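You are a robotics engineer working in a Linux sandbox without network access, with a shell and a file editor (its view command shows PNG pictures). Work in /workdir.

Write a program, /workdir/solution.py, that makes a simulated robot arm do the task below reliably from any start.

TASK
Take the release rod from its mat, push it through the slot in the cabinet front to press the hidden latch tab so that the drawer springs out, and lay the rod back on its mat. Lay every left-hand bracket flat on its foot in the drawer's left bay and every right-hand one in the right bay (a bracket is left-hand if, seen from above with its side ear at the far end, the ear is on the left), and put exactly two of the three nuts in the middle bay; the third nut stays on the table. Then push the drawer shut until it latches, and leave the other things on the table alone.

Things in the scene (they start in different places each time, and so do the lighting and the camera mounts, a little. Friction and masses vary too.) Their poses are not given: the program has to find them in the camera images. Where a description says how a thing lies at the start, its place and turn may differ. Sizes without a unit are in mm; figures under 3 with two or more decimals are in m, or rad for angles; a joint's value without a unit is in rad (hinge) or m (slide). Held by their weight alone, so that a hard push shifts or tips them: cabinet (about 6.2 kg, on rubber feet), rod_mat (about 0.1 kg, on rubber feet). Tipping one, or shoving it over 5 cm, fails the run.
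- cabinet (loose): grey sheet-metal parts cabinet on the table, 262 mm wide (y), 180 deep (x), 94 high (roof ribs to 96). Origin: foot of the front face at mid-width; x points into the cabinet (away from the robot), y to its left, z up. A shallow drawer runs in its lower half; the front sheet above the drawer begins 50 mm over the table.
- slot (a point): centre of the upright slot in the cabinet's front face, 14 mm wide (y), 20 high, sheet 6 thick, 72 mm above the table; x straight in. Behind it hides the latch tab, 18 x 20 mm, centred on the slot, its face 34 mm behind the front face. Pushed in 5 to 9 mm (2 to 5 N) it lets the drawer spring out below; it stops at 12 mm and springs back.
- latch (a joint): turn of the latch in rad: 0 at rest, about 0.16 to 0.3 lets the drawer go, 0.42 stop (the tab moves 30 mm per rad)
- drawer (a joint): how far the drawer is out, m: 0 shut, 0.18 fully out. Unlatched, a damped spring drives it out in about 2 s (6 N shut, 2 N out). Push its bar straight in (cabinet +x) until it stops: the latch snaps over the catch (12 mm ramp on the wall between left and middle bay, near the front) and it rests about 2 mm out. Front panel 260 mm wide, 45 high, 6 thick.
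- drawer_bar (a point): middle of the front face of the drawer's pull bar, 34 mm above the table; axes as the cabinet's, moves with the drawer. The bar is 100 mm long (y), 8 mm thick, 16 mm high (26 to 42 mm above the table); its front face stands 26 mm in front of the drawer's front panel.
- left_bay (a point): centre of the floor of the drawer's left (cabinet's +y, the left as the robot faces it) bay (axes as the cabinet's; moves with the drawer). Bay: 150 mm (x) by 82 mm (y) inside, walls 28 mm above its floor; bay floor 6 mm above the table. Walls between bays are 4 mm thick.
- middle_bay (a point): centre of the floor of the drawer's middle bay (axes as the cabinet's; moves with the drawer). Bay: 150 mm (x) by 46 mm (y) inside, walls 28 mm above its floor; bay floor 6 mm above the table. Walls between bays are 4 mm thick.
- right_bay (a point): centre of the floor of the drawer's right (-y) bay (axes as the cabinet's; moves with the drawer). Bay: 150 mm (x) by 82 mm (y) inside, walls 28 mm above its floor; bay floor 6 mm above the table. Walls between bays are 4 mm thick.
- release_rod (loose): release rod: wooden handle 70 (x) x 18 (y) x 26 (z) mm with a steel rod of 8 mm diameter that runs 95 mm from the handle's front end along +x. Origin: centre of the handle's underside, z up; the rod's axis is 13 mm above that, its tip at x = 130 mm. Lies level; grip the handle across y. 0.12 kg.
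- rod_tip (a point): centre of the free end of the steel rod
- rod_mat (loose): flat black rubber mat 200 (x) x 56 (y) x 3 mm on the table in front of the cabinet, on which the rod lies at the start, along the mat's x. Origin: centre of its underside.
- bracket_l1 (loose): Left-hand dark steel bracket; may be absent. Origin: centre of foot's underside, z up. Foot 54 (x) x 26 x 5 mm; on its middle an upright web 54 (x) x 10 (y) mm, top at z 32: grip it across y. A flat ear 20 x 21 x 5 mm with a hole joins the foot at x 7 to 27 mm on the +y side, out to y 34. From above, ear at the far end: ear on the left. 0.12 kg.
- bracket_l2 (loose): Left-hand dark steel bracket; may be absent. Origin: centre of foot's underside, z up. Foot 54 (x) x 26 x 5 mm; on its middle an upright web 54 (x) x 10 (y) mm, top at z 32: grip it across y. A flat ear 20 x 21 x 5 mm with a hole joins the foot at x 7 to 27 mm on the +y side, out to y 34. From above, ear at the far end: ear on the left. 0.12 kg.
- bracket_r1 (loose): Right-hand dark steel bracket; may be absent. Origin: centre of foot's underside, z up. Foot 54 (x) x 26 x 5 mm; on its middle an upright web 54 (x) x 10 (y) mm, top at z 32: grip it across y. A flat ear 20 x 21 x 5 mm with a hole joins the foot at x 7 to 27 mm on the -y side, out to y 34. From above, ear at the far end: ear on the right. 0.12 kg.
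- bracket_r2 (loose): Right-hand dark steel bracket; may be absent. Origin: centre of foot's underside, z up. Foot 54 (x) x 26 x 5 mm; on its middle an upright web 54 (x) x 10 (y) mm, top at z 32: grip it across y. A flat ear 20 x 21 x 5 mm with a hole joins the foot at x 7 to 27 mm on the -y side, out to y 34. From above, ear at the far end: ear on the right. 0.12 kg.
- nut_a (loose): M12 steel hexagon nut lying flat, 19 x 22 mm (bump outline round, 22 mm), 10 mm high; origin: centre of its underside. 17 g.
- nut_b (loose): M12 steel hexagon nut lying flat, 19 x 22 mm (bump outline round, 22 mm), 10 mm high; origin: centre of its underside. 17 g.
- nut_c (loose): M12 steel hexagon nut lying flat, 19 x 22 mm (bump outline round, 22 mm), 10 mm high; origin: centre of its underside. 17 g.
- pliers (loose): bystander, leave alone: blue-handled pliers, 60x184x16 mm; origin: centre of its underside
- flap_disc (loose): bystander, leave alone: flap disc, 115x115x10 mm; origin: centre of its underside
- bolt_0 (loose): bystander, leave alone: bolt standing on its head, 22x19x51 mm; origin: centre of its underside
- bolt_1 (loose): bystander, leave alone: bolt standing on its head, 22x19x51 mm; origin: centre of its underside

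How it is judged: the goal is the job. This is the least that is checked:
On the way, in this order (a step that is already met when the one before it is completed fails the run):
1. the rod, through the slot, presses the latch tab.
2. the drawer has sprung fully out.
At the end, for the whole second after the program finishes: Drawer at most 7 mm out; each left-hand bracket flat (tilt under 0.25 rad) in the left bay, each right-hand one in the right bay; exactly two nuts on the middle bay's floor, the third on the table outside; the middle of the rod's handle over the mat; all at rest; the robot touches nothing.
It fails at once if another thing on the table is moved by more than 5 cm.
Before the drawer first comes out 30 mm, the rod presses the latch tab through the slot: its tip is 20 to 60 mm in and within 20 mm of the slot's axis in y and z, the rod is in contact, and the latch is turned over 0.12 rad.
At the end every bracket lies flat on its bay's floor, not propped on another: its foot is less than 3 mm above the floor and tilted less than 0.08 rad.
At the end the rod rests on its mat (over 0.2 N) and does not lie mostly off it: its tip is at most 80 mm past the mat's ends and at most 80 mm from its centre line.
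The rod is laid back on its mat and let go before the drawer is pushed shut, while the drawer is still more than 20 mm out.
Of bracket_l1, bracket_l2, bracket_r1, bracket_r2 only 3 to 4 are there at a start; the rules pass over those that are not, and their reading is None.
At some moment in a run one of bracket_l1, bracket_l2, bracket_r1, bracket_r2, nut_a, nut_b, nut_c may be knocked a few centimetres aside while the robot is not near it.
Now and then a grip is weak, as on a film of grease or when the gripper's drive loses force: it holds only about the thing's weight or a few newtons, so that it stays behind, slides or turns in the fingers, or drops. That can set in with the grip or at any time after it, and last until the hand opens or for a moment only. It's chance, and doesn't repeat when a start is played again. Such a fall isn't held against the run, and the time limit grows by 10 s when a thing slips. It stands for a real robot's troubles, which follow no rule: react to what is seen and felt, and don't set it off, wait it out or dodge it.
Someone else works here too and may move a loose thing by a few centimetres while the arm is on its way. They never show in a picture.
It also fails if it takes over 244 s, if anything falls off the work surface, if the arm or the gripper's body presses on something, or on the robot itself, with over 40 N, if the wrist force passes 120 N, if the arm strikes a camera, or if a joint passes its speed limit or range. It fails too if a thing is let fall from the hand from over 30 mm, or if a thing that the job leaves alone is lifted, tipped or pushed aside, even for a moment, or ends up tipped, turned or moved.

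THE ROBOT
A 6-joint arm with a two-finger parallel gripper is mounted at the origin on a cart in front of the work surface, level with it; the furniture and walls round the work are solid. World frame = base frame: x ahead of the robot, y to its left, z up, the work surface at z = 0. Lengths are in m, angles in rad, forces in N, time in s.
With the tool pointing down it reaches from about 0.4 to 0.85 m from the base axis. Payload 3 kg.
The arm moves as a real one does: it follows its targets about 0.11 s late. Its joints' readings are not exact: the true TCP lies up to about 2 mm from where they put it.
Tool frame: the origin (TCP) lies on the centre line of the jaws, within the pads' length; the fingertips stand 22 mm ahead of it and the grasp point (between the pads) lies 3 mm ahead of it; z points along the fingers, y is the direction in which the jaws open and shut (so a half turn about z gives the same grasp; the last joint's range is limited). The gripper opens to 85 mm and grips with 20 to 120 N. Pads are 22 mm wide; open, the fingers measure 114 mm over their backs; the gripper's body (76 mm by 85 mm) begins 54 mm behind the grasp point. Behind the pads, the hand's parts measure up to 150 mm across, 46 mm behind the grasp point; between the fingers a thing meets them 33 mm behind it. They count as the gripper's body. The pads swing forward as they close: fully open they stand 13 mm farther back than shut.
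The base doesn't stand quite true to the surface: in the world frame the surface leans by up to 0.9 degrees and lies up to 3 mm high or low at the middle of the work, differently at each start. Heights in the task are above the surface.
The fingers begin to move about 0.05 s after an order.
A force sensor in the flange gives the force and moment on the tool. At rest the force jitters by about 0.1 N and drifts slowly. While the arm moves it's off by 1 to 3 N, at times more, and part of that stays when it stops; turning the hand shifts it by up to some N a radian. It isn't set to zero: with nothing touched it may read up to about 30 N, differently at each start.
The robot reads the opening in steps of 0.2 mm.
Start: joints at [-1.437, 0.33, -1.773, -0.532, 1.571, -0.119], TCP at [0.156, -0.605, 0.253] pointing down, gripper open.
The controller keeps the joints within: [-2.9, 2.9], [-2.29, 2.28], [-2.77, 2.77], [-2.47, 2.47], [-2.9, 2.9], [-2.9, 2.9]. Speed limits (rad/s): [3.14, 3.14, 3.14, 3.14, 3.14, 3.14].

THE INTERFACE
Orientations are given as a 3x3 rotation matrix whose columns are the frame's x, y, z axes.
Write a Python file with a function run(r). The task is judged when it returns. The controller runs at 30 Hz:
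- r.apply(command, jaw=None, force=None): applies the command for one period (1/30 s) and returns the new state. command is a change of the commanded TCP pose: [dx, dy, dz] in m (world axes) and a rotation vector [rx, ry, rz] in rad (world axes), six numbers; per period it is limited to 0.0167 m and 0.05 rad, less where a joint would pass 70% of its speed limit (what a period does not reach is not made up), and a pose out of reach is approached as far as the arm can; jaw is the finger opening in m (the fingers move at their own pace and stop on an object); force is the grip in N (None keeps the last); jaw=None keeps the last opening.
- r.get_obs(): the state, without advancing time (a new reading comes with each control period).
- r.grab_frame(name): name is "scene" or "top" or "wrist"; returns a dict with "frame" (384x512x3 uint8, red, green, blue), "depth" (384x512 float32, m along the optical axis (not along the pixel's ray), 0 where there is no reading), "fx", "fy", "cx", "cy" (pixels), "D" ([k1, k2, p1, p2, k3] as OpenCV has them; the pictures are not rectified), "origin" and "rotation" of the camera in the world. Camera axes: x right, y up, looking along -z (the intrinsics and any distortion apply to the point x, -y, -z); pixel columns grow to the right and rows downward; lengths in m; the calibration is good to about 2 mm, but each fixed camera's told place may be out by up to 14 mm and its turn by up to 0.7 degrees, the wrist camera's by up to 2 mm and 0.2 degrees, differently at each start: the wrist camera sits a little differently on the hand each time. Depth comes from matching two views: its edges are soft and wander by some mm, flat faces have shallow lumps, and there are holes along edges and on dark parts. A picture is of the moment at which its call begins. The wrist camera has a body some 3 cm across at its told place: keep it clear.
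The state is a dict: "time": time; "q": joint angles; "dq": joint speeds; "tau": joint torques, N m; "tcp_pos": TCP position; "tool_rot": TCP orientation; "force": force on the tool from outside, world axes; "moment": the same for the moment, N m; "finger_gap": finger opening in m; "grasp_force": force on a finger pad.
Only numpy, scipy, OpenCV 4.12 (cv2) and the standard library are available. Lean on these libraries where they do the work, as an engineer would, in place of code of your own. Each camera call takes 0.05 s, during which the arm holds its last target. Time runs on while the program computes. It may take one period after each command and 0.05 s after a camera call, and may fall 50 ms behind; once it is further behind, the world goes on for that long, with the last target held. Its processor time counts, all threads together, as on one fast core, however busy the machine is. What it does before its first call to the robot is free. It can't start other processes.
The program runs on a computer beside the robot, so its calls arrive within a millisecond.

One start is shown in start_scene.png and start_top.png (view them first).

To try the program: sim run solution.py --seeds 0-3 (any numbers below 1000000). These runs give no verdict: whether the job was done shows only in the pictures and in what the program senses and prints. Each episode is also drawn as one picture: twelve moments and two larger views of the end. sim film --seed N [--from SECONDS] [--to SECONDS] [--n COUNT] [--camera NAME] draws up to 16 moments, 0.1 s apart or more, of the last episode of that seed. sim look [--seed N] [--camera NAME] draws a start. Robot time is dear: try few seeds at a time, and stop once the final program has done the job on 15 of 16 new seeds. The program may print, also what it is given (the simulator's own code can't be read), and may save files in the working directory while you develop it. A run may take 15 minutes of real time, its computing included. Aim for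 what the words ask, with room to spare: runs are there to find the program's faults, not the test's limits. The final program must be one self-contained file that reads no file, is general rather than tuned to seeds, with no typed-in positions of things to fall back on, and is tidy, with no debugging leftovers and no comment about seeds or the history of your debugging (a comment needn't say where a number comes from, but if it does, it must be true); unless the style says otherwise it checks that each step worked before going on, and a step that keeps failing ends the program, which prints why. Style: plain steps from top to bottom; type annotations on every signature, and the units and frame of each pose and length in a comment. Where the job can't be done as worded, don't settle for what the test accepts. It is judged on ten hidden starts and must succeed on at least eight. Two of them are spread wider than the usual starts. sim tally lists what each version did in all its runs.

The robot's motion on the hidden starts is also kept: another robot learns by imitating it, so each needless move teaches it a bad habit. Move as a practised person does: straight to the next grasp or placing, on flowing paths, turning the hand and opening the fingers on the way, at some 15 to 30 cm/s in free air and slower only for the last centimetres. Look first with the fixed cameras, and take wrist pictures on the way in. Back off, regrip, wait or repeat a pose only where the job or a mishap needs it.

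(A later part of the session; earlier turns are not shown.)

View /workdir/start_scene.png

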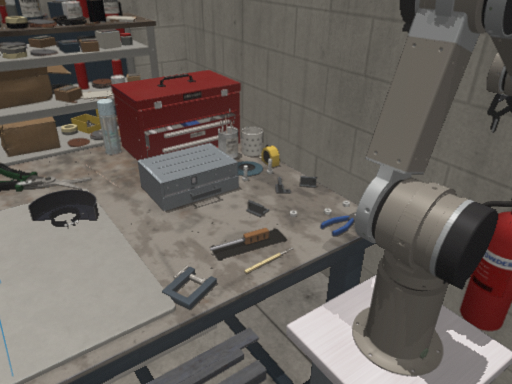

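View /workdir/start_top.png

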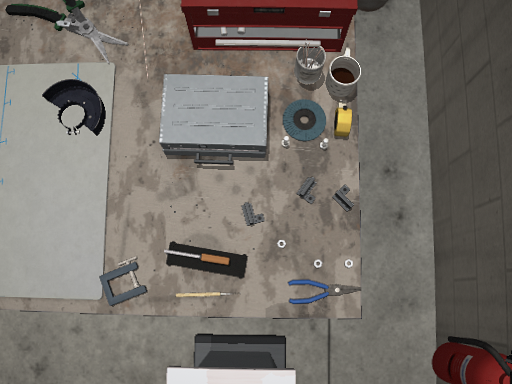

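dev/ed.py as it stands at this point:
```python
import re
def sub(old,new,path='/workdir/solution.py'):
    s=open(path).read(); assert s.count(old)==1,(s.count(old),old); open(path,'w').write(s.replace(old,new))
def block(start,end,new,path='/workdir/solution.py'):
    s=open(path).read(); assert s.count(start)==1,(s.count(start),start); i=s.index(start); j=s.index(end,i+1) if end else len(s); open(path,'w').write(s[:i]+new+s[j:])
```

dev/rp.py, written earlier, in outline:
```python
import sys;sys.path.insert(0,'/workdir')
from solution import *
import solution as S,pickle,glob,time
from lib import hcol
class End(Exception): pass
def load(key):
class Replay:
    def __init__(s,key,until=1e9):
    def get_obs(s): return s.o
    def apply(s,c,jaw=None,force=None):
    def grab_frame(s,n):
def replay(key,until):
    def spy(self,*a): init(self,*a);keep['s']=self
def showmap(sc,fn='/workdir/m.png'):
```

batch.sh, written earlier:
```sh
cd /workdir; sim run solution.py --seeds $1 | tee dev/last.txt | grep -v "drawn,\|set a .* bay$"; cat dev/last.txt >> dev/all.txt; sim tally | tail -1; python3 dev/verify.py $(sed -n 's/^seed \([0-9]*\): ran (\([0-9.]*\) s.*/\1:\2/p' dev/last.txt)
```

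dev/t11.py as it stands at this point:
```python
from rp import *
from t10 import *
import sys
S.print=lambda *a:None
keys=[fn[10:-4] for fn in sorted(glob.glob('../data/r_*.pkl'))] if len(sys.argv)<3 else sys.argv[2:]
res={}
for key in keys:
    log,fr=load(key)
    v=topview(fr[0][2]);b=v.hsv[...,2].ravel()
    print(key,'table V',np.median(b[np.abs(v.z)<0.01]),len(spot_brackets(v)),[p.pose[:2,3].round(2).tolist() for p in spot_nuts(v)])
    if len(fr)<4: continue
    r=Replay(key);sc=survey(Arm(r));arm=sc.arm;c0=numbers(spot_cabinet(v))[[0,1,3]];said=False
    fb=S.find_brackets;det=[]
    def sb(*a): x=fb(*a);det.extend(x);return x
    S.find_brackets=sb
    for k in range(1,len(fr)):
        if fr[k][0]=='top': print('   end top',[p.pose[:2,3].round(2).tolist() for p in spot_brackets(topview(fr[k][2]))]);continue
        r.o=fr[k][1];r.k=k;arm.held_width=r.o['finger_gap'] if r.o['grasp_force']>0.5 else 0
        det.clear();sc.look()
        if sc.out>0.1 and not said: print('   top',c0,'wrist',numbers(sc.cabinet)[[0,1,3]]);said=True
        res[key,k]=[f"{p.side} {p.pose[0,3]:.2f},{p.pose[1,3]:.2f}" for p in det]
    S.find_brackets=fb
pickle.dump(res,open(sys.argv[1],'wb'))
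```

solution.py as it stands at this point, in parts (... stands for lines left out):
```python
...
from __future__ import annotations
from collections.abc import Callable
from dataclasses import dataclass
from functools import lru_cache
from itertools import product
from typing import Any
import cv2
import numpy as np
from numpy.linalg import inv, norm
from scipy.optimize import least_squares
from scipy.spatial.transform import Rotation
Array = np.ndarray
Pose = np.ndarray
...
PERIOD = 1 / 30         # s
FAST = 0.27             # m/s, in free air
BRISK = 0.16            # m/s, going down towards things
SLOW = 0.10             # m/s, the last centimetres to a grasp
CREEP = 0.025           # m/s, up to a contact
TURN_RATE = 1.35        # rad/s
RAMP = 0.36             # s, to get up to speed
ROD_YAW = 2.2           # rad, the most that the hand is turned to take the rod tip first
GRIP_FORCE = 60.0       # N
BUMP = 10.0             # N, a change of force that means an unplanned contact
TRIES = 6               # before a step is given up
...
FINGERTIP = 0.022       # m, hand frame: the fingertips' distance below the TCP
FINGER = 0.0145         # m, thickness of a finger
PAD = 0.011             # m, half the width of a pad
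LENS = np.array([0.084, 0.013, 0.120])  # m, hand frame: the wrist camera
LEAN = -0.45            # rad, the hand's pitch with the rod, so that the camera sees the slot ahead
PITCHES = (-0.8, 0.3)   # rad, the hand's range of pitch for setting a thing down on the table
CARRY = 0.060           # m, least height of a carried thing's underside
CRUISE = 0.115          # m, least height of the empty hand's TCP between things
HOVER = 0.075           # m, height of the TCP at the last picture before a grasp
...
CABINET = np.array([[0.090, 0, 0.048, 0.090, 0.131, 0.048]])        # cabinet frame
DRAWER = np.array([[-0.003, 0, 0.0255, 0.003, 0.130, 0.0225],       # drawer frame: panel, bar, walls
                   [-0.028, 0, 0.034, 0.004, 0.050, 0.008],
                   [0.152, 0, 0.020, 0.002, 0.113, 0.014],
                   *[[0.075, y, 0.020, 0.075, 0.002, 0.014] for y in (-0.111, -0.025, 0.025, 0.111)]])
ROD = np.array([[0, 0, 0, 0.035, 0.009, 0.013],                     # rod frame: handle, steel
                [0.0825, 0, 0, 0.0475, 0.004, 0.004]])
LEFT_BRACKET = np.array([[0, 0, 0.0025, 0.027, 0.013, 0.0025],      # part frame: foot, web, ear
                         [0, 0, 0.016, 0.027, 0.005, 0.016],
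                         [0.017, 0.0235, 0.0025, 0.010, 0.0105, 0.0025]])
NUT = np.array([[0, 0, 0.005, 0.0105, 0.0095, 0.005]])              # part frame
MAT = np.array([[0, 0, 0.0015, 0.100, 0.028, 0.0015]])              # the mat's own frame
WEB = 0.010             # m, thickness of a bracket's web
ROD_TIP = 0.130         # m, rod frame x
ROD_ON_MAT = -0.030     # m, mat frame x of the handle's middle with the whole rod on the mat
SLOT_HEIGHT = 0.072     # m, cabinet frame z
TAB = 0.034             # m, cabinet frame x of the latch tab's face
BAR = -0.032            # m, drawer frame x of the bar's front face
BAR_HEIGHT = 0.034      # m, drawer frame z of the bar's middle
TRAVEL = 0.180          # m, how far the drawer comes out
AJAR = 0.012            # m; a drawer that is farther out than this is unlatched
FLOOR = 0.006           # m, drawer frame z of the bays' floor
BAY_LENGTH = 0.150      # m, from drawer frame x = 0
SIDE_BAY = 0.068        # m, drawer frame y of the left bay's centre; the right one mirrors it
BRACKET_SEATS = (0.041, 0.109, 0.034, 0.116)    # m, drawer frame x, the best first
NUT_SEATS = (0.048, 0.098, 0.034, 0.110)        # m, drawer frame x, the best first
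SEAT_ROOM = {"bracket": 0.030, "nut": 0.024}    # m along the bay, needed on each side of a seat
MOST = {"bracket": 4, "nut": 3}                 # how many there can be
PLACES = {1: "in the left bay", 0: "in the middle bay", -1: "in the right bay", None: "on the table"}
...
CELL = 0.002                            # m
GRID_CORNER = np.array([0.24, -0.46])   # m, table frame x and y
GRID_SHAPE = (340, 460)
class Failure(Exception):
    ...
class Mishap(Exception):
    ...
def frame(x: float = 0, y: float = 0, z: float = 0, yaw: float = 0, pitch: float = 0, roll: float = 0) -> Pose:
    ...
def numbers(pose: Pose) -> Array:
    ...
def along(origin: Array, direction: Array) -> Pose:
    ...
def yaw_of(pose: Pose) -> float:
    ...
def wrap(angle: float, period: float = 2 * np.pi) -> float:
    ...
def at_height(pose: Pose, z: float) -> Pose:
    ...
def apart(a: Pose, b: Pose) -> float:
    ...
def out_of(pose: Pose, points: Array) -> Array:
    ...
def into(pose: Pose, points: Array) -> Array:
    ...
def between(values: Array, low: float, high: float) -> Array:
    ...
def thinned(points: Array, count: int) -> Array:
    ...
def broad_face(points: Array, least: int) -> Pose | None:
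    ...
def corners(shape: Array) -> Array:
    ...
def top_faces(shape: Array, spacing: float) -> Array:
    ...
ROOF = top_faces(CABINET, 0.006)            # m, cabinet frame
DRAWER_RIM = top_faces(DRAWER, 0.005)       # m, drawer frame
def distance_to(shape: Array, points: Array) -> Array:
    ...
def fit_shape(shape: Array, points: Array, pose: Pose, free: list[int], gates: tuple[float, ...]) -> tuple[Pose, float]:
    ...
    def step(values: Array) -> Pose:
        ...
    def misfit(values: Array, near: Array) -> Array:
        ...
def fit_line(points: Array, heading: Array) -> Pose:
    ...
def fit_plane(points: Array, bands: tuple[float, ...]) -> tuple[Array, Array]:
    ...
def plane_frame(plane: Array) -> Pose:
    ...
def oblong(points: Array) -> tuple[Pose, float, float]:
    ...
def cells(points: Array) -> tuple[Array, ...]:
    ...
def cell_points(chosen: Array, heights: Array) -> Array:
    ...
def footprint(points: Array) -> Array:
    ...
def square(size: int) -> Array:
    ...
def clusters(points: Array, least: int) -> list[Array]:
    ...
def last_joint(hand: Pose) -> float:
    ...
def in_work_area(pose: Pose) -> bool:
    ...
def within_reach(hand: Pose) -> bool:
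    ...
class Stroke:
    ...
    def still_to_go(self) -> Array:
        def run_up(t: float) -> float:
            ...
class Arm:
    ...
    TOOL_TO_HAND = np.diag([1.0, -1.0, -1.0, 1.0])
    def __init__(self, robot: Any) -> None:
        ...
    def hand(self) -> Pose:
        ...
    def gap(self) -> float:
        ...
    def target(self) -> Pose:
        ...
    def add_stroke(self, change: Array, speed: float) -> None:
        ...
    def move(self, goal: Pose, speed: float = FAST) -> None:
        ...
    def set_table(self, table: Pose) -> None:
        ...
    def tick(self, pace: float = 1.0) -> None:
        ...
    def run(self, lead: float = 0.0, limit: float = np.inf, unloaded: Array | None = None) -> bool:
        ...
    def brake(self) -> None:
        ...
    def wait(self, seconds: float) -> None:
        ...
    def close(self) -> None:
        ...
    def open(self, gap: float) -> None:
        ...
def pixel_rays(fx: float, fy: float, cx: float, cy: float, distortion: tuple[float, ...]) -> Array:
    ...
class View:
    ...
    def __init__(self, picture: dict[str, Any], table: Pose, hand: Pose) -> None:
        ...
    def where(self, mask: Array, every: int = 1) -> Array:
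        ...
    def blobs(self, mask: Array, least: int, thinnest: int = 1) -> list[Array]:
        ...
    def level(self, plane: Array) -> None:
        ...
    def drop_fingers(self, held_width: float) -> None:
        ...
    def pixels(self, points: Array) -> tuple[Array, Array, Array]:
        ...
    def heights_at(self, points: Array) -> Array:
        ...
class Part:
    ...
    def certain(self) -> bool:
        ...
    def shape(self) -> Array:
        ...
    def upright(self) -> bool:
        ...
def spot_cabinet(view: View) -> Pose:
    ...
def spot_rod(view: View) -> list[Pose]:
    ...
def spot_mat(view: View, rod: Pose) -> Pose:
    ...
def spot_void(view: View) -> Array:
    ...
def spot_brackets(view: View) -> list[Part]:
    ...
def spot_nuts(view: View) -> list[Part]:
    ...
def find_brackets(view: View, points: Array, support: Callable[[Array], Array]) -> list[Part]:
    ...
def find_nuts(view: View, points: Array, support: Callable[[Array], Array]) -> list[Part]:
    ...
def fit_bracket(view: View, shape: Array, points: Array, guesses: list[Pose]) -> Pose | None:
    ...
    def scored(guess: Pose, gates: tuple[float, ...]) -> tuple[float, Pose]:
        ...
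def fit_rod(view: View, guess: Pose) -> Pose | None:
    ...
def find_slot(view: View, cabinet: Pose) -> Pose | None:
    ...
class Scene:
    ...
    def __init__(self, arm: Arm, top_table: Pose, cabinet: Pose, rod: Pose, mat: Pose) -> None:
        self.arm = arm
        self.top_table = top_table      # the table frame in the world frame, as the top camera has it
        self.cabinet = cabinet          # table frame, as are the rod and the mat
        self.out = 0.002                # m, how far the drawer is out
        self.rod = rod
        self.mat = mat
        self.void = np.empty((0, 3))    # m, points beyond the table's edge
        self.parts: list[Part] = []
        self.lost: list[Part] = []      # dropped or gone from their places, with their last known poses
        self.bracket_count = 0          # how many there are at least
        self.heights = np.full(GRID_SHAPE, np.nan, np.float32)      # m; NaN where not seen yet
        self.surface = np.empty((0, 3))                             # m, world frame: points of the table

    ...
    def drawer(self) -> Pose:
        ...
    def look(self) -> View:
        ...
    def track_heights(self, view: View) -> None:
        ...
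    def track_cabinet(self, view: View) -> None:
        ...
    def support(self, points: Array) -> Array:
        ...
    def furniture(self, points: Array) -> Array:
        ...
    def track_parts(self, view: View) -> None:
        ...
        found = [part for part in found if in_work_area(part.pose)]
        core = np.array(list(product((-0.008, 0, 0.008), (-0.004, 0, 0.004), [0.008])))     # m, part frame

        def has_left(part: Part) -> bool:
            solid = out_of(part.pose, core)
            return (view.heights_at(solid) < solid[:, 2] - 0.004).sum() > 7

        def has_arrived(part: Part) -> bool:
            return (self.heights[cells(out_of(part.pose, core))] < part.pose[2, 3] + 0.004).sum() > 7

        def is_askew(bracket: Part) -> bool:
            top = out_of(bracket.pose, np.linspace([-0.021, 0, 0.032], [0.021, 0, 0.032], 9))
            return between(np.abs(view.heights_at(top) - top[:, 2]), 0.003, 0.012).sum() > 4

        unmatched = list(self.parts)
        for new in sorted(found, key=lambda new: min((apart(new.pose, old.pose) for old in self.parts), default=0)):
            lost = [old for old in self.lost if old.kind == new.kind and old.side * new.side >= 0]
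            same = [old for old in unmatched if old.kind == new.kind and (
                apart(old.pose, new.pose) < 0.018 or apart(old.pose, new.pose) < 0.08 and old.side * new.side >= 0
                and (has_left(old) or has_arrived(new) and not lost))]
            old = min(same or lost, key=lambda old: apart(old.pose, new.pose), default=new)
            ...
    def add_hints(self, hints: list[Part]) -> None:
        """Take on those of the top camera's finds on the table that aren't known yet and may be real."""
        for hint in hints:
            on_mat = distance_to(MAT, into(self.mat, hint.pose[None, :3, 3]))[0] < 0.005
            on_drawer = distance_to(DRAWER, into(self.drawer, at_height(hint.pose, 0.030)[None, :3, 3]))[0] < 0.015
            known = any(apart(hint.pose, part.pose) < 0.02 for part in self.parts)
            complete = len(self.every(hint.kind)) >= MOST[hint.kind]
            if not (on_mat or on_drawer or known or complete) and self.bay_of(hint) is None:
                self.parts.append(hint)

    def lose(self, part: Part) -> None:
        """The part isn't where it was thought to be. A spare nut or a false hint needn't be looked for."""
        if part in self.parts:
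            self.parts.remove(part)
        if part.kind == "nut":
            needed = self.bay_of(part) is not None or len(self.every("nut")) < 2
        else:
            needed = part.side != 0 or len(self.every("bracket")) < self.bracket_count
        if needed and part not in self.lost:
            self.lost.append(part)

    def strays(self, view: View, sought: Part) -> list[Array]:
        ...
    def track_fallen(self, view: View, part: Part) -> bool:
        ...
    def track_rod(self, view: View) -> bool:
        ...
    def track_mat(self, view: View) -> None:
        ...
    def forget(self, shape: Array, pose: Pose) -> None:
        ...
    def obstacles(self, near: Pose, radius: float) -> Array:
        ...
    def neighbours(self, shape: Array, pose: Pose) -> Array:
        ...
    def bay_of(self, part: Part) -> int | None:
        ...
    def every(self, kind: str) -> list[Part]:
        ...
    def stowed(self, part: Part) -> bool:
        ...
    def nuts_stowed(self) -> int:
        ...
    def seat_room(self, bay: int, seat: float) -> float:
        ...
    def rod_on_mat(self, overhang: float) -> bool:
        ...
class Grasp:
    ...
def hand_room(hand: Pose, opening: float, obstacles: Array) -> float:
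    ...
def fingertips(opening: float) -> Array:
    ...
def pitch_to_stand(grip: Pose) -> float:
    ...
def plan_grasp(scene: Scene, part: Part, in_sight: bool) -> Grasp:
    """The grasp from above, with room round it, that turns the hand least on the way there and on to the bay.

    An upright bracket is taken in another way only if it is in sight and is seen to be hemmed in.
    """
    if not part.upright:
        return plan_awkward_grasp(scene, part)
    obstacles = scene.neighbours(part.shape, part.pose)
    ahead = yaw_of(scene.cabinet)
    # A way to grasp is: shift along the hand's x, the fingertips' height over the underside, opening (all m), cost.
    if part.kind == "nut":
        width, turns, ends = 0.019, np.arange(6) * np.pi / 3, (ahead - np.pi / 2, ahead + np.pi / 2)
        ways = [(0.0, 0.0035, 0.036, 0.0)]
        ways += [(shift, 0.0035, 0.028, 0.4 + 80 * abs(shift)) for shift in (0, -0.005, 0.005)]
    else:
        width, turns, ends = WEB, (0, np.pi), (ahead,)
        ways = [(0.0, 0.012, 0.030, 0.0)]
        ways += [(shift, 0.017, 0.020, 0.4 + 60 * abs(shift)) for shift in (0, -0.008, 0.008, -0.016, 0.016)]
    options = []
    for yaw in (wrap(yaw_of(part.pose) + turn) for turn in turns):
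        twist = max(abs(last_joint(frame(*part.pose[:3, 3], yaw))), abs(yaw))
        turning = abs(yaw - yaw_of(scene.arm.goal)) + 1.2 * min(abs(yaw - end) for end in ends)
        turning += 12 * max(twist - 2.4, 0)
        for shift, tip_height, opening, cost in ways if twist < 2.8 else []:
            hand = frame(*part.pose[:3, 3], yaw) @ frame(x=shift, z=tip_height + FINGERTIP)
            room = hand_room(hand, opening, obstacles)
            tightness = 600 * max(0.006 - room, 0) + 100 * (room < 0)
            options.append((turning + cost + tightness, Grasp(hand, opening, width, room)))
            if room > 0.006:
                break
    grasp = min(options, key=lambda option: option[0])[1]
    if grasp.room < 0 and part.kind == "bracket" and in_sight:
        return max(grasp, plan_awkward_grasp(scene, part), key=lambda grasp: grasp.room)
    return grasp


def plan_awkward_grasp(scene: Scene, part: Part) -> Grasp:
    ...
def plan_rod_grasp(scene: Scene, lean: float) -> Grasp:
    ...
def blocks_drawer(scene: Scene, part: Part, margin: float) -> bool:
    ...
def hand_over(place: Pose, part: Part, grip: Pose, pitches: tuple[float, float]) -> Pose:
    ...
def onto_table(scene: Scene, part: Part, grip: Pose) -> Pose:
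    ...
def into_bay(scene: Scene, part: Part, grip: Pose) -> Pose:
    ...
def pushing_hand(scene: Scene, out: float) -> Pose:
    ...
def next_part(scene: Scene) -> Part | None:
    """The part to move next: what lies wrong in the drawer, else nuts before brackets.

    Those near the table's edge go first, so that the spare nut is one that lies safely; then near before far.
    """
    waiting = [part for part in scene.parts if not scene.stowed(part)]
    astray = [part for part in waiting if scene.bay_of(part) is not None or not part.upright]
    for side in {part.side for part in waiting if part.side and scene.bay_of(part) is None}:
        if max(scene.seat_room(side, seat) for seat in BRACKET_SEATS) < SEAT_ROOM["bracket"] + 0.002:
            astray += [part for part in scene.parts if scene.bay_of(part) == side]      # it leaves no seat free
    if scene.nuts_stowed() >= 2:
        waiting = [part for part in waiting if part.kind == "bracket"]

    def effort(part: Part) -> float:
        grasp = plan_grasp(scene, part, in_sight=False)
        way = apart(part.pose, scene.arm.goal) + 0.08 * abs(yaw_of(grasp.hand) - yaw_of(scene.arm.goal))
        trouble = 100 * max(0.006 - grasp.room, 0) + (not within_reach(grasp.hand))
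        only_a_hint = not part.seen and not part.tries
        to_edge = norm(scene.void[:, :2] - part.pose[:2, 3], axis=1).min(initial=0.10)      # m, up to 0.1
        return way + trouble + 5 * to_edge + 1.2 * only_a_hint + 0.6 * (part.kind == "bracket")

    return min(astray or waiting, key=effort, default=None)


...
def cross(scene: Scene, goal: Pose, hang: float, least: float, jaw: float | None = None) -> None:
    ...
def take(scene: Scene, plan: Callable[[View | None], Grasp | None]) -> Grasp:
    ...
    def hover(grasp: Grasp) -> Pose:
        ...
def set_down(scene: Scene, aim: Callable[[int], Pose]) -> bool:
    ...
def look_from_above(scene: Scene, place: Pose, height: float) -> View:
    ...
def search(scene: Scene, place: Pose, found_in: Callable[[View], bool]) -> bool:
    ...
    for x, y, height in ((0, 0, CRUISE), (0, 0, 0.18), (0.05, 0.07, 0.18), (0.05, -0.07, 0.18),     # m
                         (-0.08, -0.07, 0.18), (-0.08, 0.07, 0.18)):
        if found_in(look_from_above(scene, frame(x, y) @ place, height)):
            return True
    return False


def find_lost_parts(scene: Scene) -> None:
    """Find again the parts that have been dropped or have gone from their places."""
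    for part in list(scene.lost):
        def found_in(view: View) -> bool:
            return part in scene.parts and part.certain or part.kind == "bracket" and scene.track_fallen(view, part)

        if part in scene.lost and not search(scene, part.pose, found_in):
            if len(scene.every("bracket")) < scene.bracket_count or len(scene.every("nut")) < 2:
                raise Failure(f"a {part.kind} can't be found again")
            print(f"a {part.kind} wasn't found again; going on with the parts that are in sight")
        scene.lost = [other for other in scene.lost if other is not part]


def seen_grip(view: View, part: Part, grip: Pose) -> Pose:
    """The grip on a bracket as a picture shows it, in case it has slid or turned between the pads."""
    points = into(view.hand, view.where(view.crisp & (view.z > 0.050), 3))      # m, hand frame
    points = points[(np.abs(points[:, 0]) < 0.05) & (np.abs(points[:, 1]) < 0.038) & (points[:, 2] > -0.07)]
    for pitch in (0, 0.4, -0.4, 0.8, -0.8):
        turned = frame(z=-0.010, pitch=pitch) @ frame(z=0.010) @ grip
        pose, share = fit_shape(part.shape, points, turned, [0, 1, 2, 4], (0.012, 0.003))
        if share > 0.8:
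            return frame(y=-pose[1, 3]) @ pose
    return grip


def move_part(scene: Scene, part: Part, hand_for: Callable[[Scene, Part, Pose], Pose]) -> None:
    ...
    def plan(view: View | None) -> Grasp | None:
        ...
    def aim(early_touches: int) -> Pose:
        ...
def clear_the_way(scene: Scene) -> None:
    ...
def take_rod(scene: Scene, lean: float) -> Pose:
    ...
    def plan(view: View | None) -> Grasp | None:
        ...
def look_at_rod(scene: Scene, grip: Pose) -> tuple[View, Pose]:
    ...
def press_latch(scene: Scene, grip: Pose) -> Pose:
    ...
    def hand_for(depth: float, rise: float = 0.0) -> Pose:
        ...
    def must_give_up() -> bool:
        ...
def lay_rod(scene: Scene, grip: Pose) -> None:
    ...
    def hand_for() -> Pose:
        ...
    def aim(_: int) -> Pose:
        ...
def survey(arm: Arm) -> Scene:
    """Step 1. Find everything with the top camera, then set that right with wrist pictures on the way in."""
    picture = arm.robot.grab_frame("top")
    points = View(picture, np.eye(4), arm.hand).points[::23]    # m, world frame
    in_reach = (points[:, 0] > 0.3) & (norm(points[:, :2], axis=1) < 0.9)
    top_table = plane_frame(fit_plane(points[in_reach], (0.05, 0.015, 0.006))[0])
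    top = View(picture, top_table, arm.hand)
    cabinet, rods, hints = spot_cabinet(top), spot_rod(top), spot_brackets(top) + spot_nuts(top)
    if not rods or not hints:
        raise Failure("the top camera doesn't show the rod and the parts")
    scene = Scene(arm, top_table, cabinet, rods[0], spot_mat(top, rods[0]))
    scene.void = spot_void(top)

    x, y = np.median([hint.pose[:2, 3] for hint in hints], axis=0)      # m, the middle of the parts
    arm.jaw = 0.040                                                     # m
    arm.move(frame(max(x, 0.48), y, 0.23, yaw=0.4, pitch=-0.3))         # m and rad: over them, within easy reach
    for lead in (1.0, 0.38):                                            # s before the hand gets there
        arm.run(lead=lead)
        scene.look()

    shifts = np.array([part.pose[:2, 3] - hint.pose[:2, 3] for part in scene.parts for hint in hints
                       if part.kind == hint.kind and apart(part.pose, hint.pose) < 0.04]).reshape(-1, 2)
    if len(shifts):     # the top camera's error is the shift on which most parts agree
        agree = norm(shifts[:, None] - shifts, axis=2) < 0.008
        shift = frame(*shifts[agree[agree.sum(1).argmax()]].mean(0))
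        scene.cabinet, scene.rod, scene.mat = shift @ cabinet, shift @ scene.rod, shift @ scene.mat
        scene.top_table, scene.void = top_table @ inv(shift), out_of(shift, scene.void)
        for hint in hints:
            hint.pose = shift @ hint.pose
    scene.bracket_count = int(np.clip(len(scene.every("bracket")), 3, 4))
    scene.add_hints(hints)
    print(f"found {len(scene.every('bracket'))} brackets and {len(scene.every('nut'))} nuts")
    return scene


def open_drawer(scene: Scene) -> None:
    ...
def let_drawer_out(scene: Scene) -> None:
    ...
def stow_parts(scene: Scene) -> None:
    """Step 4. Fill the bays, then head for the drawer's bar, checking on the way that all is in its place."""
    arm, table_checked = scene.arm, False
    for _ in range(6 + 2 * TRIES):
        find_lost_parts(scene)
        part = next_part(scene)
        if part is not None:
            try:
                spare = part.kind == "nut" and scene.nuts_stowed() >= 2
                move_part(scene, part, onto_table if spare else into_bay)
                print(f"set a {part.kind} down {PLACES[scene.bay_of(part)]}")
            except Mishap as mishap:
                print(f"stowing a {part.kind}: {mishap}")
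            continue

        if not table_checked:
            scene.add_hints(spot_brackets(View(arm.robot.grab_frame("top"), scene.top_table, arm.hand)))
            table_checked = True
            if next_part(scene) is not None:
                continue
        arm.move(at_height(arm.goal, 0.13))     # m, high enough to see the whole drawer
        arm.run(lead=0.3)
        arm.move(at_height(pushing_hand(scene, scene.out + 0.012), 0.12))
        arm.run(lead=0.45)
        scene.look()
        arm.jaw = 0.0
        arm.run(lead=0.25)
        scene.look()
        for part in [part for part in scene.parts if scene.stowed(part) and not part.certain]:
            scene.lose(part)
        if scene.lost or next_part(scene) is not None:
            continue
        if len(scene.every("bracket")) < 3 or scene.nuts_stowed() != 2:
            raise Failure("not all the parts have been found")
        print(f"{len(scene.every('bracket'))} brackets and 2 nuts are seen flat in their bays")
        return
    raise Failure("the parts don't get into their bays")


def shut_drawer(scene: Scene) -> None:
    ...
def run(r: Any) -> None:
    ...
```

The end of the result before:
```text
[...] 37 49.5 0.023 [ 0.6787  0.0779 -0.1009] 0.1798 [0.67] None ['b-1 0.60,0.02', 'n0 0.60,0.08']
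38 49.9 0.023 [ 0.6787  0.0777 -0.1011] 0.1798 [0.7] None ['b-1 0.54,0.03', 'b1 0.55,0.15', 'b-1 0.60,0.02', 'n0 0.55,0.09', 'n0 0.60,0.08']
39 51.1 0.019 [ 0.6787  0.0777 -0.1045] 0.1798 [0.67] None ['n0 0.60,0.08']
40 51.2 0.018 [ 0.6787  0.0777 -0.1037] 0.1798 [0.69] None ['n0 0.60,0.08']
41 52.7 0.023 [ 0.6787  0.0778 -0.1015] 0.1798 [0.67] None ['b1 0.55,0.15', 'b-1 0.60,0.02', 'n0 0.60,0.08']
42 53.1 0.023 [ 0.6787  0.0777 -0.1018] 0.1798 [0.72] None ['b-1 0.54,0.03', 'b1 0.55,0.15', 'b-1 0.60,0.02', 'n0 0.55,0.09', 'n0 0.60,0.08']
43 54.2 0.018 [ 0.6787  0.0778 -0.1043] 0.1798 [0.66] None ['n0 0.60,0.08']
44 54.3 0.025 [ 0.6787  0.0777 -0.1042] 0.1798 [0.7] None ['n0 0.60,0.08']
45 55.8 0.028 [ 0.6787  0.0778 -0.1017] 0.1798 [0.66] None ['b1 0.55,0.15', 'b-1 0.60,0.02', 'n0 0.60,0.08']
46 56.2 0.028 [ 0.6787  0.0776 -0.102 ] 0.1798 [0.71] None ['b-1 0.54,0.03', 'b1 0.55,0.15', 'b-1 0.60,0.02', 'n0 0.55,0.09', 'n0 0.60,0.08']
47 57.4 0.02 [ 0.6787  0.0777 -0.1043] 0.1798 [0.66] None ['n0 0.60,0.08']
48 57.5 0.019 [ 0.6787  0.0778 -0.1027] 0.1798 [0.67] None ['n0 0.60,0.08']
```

```bash
cd /workdir/dev && cat > e24.py <<'E'
from ed import *
sub('''        self.bracket_count = 0          # how many there are at least
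''','''        self.counts: dict[str, int] = {}    # how many there are of each kind; empty until the survey is over
''')
sub('''        def has_arrived(part: Part) -> bool:
            return (self.heights[cells(out_of(part.pose, core))] < part.pose[2, 3] + 0.004).sum() > 7
''','''        def is_hidden(part: Part) -> bool:
            top = out_of(part.pose, corners(part.shape))[:, 2].max()
            return (view.heights_at(out_of(part.pose, core)) < top + 0.005).sum() < 5

        def has_become(old: Part, new: Part) -> bool:
            """Whether a find is a known part: in its place, or knocked from a place that is bare or out of sight."""
            if old.kind != new.kind or apart(old.pose, new.pose) > 0.10:    # m
                return False
            knocked = has_left(old) or is_hidden(old) and bool(self.counts) and not self.missing(new.kind)
            alike = old.side * new.side >= 0 and self.bay_of(old) == self.bay_of(new)
            return apart(old.pose, new.pose) < 0.018 or knocked and alike
''')
sub('''            same = [old for old in unmatched if old.kind == new.kind and (
                apart(old.pose, new.pose) < 0.018 or apart(old.pose, new.pose) < 0.08 and old.side * new.side >= 0
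                and (has_left(old) or has_arrived(new) and not lost))]
''','''            same = [old for old in unmatched if has_become(old, new)]
''')
sub('''            if not (on_mat or on_drawer or known or complete) and self.bay_of(hint) is None:
                self.parts.append(hint)
''','''            if not (on_mat or on_drawer or known or complete) and self.bay_of(hint) is None:
                self.parts.append(hint)
        self.counts = {"bracket": int(np.clip(len(self.every("bracket")), 3, 4)), "nut": 3}
''')
sub('''        else:
            needed = part.side != 0 or len(self.every("bracket")) < self.bracket_count
        if needed and part not in self.lost:
            self.lost.append(part)
''','''        else:
            needed = True
            if self.counts and not part.seen and not part.side:     # only the top camera ever saw it
                self.counts["bracket"] = 3
        if needed and part not in self.lost:
            self.lost.append(part)

    def missing(self, kind: str) -> list[Part]:
        """The lost parts of a kind; none if the count is full without them, for then they were counted twice."""
        short = len(self.every(kind)) < self.counts.get(kind, 0)
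        return [part for part in self.lost if part.kind == kind and short]
''')
sub('''        if part.kind == "nut":
            needed = self.bay_of(part) is not None or len(self.every("nut")) < 2
        else:
            needed = True
            if self.counts and not part.seen and not part.side:     # only the top camera ever saw it
                self.counts["bracket"] = 3
        if needed and part not in self.lost:
''','''        if part.kind == "bracket" and not part.seen and not part.side and self.counts:     # a false hint
            self.counts["bracket"] = 3
        spare = part.kind == "nut" and self.bay_of(part) is None and len(self.every("nut")) >= 2
        if not spare and part not in self.lost:
''')
block('def find_lost_parts','def seen_grip','''def find_lost_parts(scene: Scene) -> None:
    """Find again the parts that have been dropped or have gone from their places, the latest first."""
    for kind, needed in (("bracket", scene.counts["bracket"]), ("nut", 2)):
        while scene.missing(kind):
            part = scene.missing(kind)[-1]

            def found_in(view: View) -> bool:
                return part in scene.parts and part.certain or kind == "bracket" and scene.track_fallen(view, part)

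            if not search(scene, part.pose, found_in):
                print(f"a {kind} isn't near where it was lost")
            scene.lost = [other for other in scene.lost if other is not part]
            if not scene.missing(kind) and len(scene.every(kind)) < needed:
                raise Failure(f"a {kind} can't be found again")


''')
sub('''    scene.bracket_count = int(np.clip(len(scene.every("bracket")), 3, 4))
''','')
sub('''        if scene.lost or next_part(scene) is not None:
''','''        if scene.missing("bracket") or scene.missing("nut") or next_part(scene) is not None:
''')
sub('''        if len(scene.every("bracket")) < 3 or scene.nuts_stowed() != 2:''','''        if len(scene.every("bracket")) < scene.counts["bracket"] or scene.nuts_stowed() != 2:''')
sub('''        if max(scene.seat_room(side, seat) for seat in BRACKET_SEATS) < SEAT_ROOM["bracket"] + 0.002:
            astray += [part for part in scene.parts if scene.bay_of(part) == side]      # it leaves no seat free
''','''        in_bay = [part for part in scene.parts if scene.bay_of(part) == side]
        room = max(scene.seat_room(side, seat) for seat in BRACKET_SEATS)      # m
        if len(in_bay) == 1 and room < SEAT_ROOM["bracket"] + 0.002:            # it leaves no seat for the second
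            astray += in_bay
''')
E
python3 e24.py; awk 'length>120 {print NR": "$0}' ../solution.py; grep -n "bracket_count\|\.lost" ../solution.py; sed -n '/def track_parts/,/def strays/p' ../solution.py
```

```text
749:        self.lost: list[Part] = []      # dropped or gone from their places, with their last known poses
872:            lost = [old for old in self.lost if old.kind == new.kind and old.side * new.side >= 0]
879:                self.lost = [part for part in self.lost if part is not old]
910:        if not spare and part not in self.lost:
911:            self.lost.append(part)
916:        return [part for part in self.lost if part.kind == kind and short]
949:                self.lost = [other for other in self.lost if other is not part]
1368:            scene.lost = [other for other in scene.lost if other is not part]
1439:        scene.lost.append(part)
1446:        scene.lost.append(part)
    def track_parts(self, view: View) -> None:
        """Match the brackets and nuts in a picture to the known ones, and notice those that have gone."""
        chosen = np.flatnonzero(view.valid & ~view.wooden & between(view.z, 0.0072, 0.045))
        chosen = chosen[~self.furniture(view.points.take(chosen, axis=0))]
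        points = view.points.take(chosen, axis=0)
        points[:, 2] -= self.support(points)
        found = find_brackets(view, points[view.crisp[chosen]], self.support) + find_nuts(view, points, self.support)
        found = [part for part in found if in_work_area(part.pose)]
        core = np.array(list(product((-0.008, 0, 0.008), (-0.004, 0, 0.004), [0.008])))     # m, part frame

        def has_left(part: Part) -> bool:
            solid = out_of(part.pose, core)
            return (view.heights_at(solid) < solid[:, 2] - 0.004).sum() > 7

        def is_hidden(part: Part) -> bool:
            top = out_of(part.pose, corners(part.shape))[:, 2].max()
            return (view.heights_at(out_of(part.pose, core)) < top + 0.005).sum() < 5

        def has_become(old: Part, new: Part) -> bool:
            """Whether a find is a known part: in its place, or knocked from a place that is bare or out of sight."""
            if old.kind != new.kind or apart(old.pose, new.pose) > 0.10:    # m
                return False
            knocked = has_left(old) or is_hidden(old) and bool(self.counts) and not self.missing(new.kind)
            alike = old.side * new.side >= 0 and self.bay_of(old) == self.bay_of(new)
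            return apart(old.pose, new.pose) < 0.018 or knocked and alike

        def is_askew(bracket: Part) -> bool:
            top = out_of(bracket.pose, np.linspace([-0.021, 0, 0.032], [0.021, 0, 0.032], 9))
            return between(np.abs(view.heights_at(top) - top[:, 2]), 0.003, 0.012).sum() > 4

        unmatched = list(self.parts)
        for new in sorted(found, key=lambda new: min((apart(new.pose, old.pose) for old in self.parts), default=0)):
            lost = [old for old in self.lost if old.kind == new.kind and old.side * new.side >= 0]
            same = [old for old in unmatched if has_become(old, new)]
            old = min(same or lost, key=lambda old: apart(old.pose, new.pose), default=new)
            if same:
                unmatched.remove(old)
            else:
                self.parts.append(old)
                self.lost = [part for part in self.lost if part is not old]
            facing = old.pose[:3, 0] @ new.pose[:3, 0]
            if new.side or not old.side:
                old.pose, old.side, old.seen, old.ear_known = new.pose, new.side, True, new.side != 0
            elif old.upright or not same:   # the ear is hidden, so its end is known only if the bracket hasn't moved
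                old.ear_known &= bool(same) and apart(old.pose, new.pose) < 0.008 and abs(facing) > 0.9
                old.pose, old.seen = new.pose @ frame(yaw=np.pi * (facing < 0)), True
        for part in unmatched:
            if has_left(part):
                self.lose(part)
            elif part.kind == "bracket" and part.upright and is_askew(part):
                part.seen = False

    def add_hints(self, hints: list[Part]) -> None:
        """Take on those of the top camera's finds on the table that aren't known yet and may be real."""
        for hint in hints:
            on_mat = distance_to(MAT, into(self.mat, hint.pose[None, :3, 3]))[0] < 0.005
            on_drawer = distance_to(DRAWER, into(self.drawer, at_height(hint.pose, 0.030)[None, :3, 3]))[0] < 0.015
            known = any(apart(hint.pose, part.pose) < 0.02 for part in self.parts)
            complete = len(self.every(hint.kind)) >= MOST[hint.kind]
            if not (on_mat or on_drawer or known or complete) and self.bay_of(hint) is None:
                self.parts.append(hint)
        self.counts = {"bracket": int(np.clip(len(self.every("bracket")), 3, 4)), "nut": 3}

    def lose(self, part: Part) -> None:
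        """The part isn't where it was thought to be. A spare nut or a false hint needn't be looked for."""
        if part in self.parts:
            self.parts.remove(part)
        if part.kind == "bracket" and not part.seen and not part.side and self.counts:     # a false hint
            self.counts["bracket"] = 3
        spare = part.kind == "nut" and self.bay_of(part) is None and len(self.every("nut")) >= 2
        if not spare and part not in self.lost:
            self.lost.append(part)

    def missing(self, kind: str) -> list[Part]:
        """The lost parts of a kind; none if the count is full without them, for then they were counted twice."""
        short = len(self.every(kind)) < self.counts.get(kind, 0)
        return [part for part in self.lost if part.kind == kind and short]

    def strays(self, view: View, sought: Part) -> list[Array]:
```

```bash
cd /workdir/dev && cat > e25.py <<'E'
from ed import *
sub('''            knocked = has_left(old) or is_hidden(old) and bool(self.counts) and not self.missing(new.kind)
''','''            all_known = len(self.every(new.kind)) + (self.arm.held_width > 0) >= self.counts.get(new.kind, np.inf)
            knocked = has_left(old) or all_known and is_hidden(old)
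''')
sub('''                return part in scene.parts and part.certain or kind == "bracket" and scene.track_fallen(view, part)
''','''                found = part.certain if part in scene.parts else not scene.missing(kind)
                return found or kind == "bracket" and scene.track_fallen(view, part)
''')
E
python3 e25.py; awk 'length>120 {print NR": "$0}' ../solution.py; cat > t14.py <<'E'
import sys,importlib
from rp import *
mods={'new':S,'old':importlib.import_module('v17')}
for fn in sorted(glob.glob('../data/r_*.pkl')):
    key=fn[10:-4];log,fr=load(key)
    if len(fr)<4: continue
    line=key
    for name,M in mods.items():
        M.print=lambda *a:None
        r=Replay(key);sc=M.survey(M.Arm(r));arm=sc.arm;held=None;i=r.i;was=False;mx=[0,0];jumps=[];n0=(len(sc.every('bracket')),len(sc.every('nut')))
        for k in range(3,len(fr)):
            if fr[k][0]=='top': continue
            while i<len(log) and log[i][2]['time']<=fr[k][1]['time']:
                c,jaw,o=log[i];i+=1;arm.state=o;now=jaw==0 and o['grasp_force']>0.3 and o['finger_gap']>0.004 or was and jaw==0 and o['finger_gap']>0.004
                if now and not was:
                    held=next((p for p in sc.parts if apart(p.pose,arm.hand)<0.02),None)
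                    if held: sc.parts.remove(held);sc.forget(held.shape,held.pose);grip=inv(arm.hand)@held.pose
                if was and not now and held:
                    held.pose=arm.hand@grip;held.seen=False
                    if jaw>0 and held.pose[2,3]<0.012: held.pose=frame(*held.pose[:2,3],sc.support(held.pose[:3,3]),yaw_of(held.pose));sc.parts.append(held)
                    else: sc.lost.append(held)
                    held=None
                was=now
            r.o=fr[k][1];r.k=k;arm.held_width=r.o['finger_gap'] if was else 0
            before={p:p.pose.copy() for p in sc.parts};sc.look()
            jumps+=[f"{r.o['time']:.0f}s {p.kind[0]} {apart(p.pose,q)*1000:.0f}" for p,q in before.items() if apart(p.pose,q)>0.018]
            mx=[max(m,len(sc.every(kd))+(held is not None and held.kind==kd)) for m,kd in zip(mx,('bracket','nut'))]
        line+=f" | {name} start {n0} max {mx} lost {len(sc.lost)} {jumps}"
    print(line)
E
python3 t14.py
```

```text
06258s | new start (4, 3) max [4, 3] lost 0 [] | old start (4, 3) max [4, 3] lost 0 []
37442 | new start (3, 3) max [3, 3] lost 0 ['30s b 44', '51s n 178', '51s n 178', '51s b 178', '51s b 178', '51s b 179'] | old start (3, 3) max [3, 3] lost 0 ['30s b 44', '51s n 178', '51s n 178', '51s b 178', '51s b 178', '51s b 179']
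52593 | new start (4, 3) max [4, 3] lost 0 ['60s n 100', '60s n 103', '60s b 101', '60s b 100', '60s b 103', '60s b 103', '61s n 88', '61s n 88', '61s b 89', '61s b 89', '61s b 87', '61s b 89', '64s n 163', '64s n 163', '64s b 162', '64s b 164', '64s b 162', '64s b 164'] | old start (4, 3) max [4, 3] lost 0 ['60s n 100', '60s n 103', '60s b 101', '60s b 100', '60s b 103', '60s b 103', '61s n 88', '61s n 88', '61s b 89', '61s b 89', '61s b 87', '61s b 89', '64s n 163', '64s n 163', '64s b 162', '64s b 164', '64s b 162', '64s b 164']
57139 | new start (4, 3) max [4, 3] lost 0 ['43s b 60', '49s n 178', '49s n 178', '49s b 177', '49s b 179', '49s b 179', '49s b 178'] | old start (4, 3) max [4, 3] lost 0 ['43s b 60', '49s n 178', '49s n 178', '49s b 177', '49s b 179', '49s b 179', '49s b 178']
58772 | new start (4, 3) max [4, 3] lost 0 ['34s b 36'] | old start (4, 3) max [5, 3] lost 0 []
61768 | new start (3, 3) max [3, 3] lost 0 ['17s n 72'] | old start (3, 3) max [3, 3] lost 0 ['17s n 72']
63844 | new start (3, 3) max [3, 3] lost 0 ['52s n 178', '52s n 178', '52s b 178', '52s b 177', '52s b 179'] | old start (3, 3) max [3, 3] lost 0 ['52s n 178', '52s n 178', '52s b 178', '52s b 177', '52s b 179']
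64015 | new start (3, 3) max [3, 3] lost 0 ['49s n 103', '49s n 106', '49s b 103', '49s b 106', '49s b 102', '50s n 94', '50s n 93', '50s b 95', '50s b 93', '50s b 94', '53s n 165', '53s n 165', '53s b 166', '53s b 166', '53s b 164'] | old start (3, 3) max [3, 3] lost 0 ['49s n 103', '49s n 106', '49s b 103', '49s b 106', '49s b 102', '50s n 94', '50s n 93', '50s b 95', '50s b 93', '50s b 94', '53s n 165', '53s n 165', '53s b 166', '53s b 166', '53s b 164']
69027 | new start (4, 3) max [4, 3] lost 0 ['51s n 178', '51s n 178', '51s b 178', '51s b 178', '51s b 178', '51s b 178'] | old start (4, 3) max [4, 3] lost 0 ['51s n 178', '51s n 178', '51s b 178', '51s b 178', '51s b 178', '51s b 178']
69245 | new start (4, 3) max [4, 3] lost 0 ['64s n 179', '64s b 179', '64s n 179', '64s b 179', '64s b 179', '64s b 179'] | old start (4, 3) max [4, 3] lost 0 ['64s n 179', '64s b 179', '64s n 179', '64s b 179', '64s b 179', '64s b 179']
76879 | new start (3, 3) max [3, 3] lost 0 ['50s n 179', '50s n 179', '50s b 178', '50s b 180', '50s b 178'] | old start (3, 3) max [3, 3] lost 0 ['50s n 179', '50s n 179', '50s b 178', '50s b 180', '50s b 178']
88522 | new start (3, 3) max [3, 3] lost 0 ['55s n 178', '55s n 178', '55s b 178', '55s b 178', '55s b 177'] | old start (3, 3) max [3, 3] lost 0 ['55s n 178', '55s n 178', '55s b 178', '55s b 178', '55s b 177']
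90707 | new start (4, 3) max [4, 3] lost 0 ['49s n 178', '49s n 178', '49s b 178', '49s b 179', '49s b 179', '49s b 178'] | old start (4, 3) max [4, 3] lost 0 ['49s n 178', '49s n 178', '49s b 178', '49s b 179', '49s b 179', '49s b 178']
92210s | new start (3, 3) max [4, 3] lost 0 [] | old start (3, 3) max [3, 3] lost 0 ['35s b 34']
94103s | new start (3, 3) max [3, 3] lost 1 ['25s b 66'] | old start (3, 3) max [3, 3] lost 1 ['25s b 66']
99244 | new start (4, 3) max [4, 3] lost 0 ['34s b 42', '82s n 178', '82s n 178', '82s b 178', '82s b 178', '82s b 178', '82s b 178'] | old start (4, 3) max [4, 3] lost 0 ['34s b 42', '82s n 178', '82s n 178', '82s b 178', '82s b 178', '82s b 178', '82s b 178']
99519 | new start (3, 3) max [3, 3] lost 0 ['54s n 104', '54s n 107', '54s b 105', '54s b 107', '54s b 105', '55s n 91', '55s n 92', '55s b 94', '55s b 91', '55s b 92', '58s n 163', '58s n 163', '58s b 163', '58s b 164', '58s b 164'] | old start (3, 3) max [3, 3] lost 0 ['54s n 104', '54s n 107', '54s b 105', '54s b 107', '54s b 105', '55s n 91', '55s n 92', '55s b 94', '55s b 91', '55s b 92', '58s n 163', '58s n 163', '58s b 163', '58s b 164', '58s b 164']
```

```bash
cd /workdir/dev && cat > e26.py <<'E'
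from ed import *
block('        def is_hidden(','        def is_askew(','''        def has_become(old: Part, new: Part) -> bool:
            """Whether a find can be a known part: in its place, or knocked from there."""
            if old.kind != new.kind or apart(old.pose, new.pose) > 0.10:    # m
                return False
            alike = old.side * new.side >= 0 and self.bay_of(old) == self.bay_of(new)
            all_known = len(self.every(new.kind)) + (self.arm.held_width > 0) >= self.counts.get(new.kind, np.inf)
            return apart(old.pose, new.pose) < 0.018 or alike and (all_known or has_left(old))

''')
E
python3 e26.py; sed -i 's/if apart(p.pose,q)>0.018\]/if apart(p.pose,q)>0.018 and sc.out>0.17 and r.o["time"]<48]/' t14.py; python3 t14.py; cd ..; bash dev/batch.sh 309,312
```

View /workdir/m.png

```text
06258s | new start (4, 3) max [4, 3] lost 0 [] | old start (4, 3) max [4, 3] lost 0 []
37442 | new start (3, 3) max [3, 3] lost 0 ['30s b 44'] | old start (3, 3) max [3, 3] lost 0 ['30s b 44']
52593 | new start (4, 3) max [4, 3] lost 0 [] | old start (4, 3) max [4, 3] lost 0 []
57139 | new start (4, 3) max [4, 3] lost 0 ['43s b 60'] | old start (4, 3) max [4, 3] lost 0 ['43s b 60']
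58772 | new start (4, 3) max [4, 3] lost 0 ['34s b 36'] | old start (4, 3) max [5, 3] lost 0 []
61768 | new start (3, 3) max [3, 3] lost 0 ['17s n 72'] | old start (3, 3) max [3, 3] lost 0 ['17s n 72']
63844 | new start (3, 3) max [3, 3] lost 0 [] | old start (3, 3) max [3, 3] lost 0 []
64015 | new start (3, 3) max [3, 3] lost 0 [] | old start (3, 3) max [3, 3] lost 0 []
69027 | new start (4, 3) max [4, 3] lost 0 [] | old start (4, 3) max [4, 3] lost 0 []
69245 | new start (4, 3) max [4, 3] lost 0 [] | old start (4, 3) max [4, 3] lost 0 []
76879 | new start (3, 3) max [3, 3] lost 0 [] | old start (3, 3) max [3, 3] lost 0 []
88522 | new start (3, 3) max [3, 3] lost 0 [] | old start (3, 3) max [3, 3] lost 0 []
90707 | new start (4, 3) max [4, 3] lost 0 [] | old start (4, 3) max [4, 3] lost 0 []
92210s | new start (3, 3) max [3, 3] lost 0 ['35s b 34'] | old start (3, 3) max [3, 3] lost 0 ['35s b 34']
94103s | new start (3, 3) max [3, 3] lost 1 [] | old start (3, 3) max [3, 3] lost 1 []
99244 | new start (4, 3) max [4, 3] lost 0 ['34s b 42'] | old start (4, 3) max [4, 3] lost 0 ['34s b 42']
99519 | new start (3, 3) max [3, 3] lost 0 [] | old start (3, 3) max [3, 3] lost 0 []
seed 309: ran (57.03 s, 0.15 s of it while the program computed)
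  peaks (forces smoothed over 0.04 s; joint_speed as a share of its limit): {'wrist_N': 29.18, 'joint_speed': 0.54}; upsets: ['bracket_r1 knocked at 33.5 s']
  printed:
    found 3 brackets and 3 nuts
    moved a bracket out of the drawer's way
    moved a bracket out of the drawer's way
    the drawer is open and the rod is back on its mat
    3 brackets and 2 nuts are seen flat in their bays
    the drawer has latched, 2 mm out
    done
seed 312: ran (56.24 s, 0.16 s of it while the program computed)
  peaks (forces smoothed over 0.04 s; joint_speed as a share of its limit): {'wrist_N': 29.69, 'joint_speed': 0.57}; upsets: ['cabinet was moved 31 mm at 3.4 s', 'bracket_r1 knocked at 20.6 s']
  printed:
    found 4 brackets and 3 nuts
    moved a bracket out of the drawer's way
    the drawer is open and the rod is back on its mat
    4 brackets and 2 nuts are seen flat in their bays
    the drawer has latched, 2 mm out
    done
2 run
version 19, solution.py as it stands: 2 runs, on seeds 309,312; peak wrist force 30 N, highest fall 0 mm, largest shift of a thing to be left alone 0 mm
```

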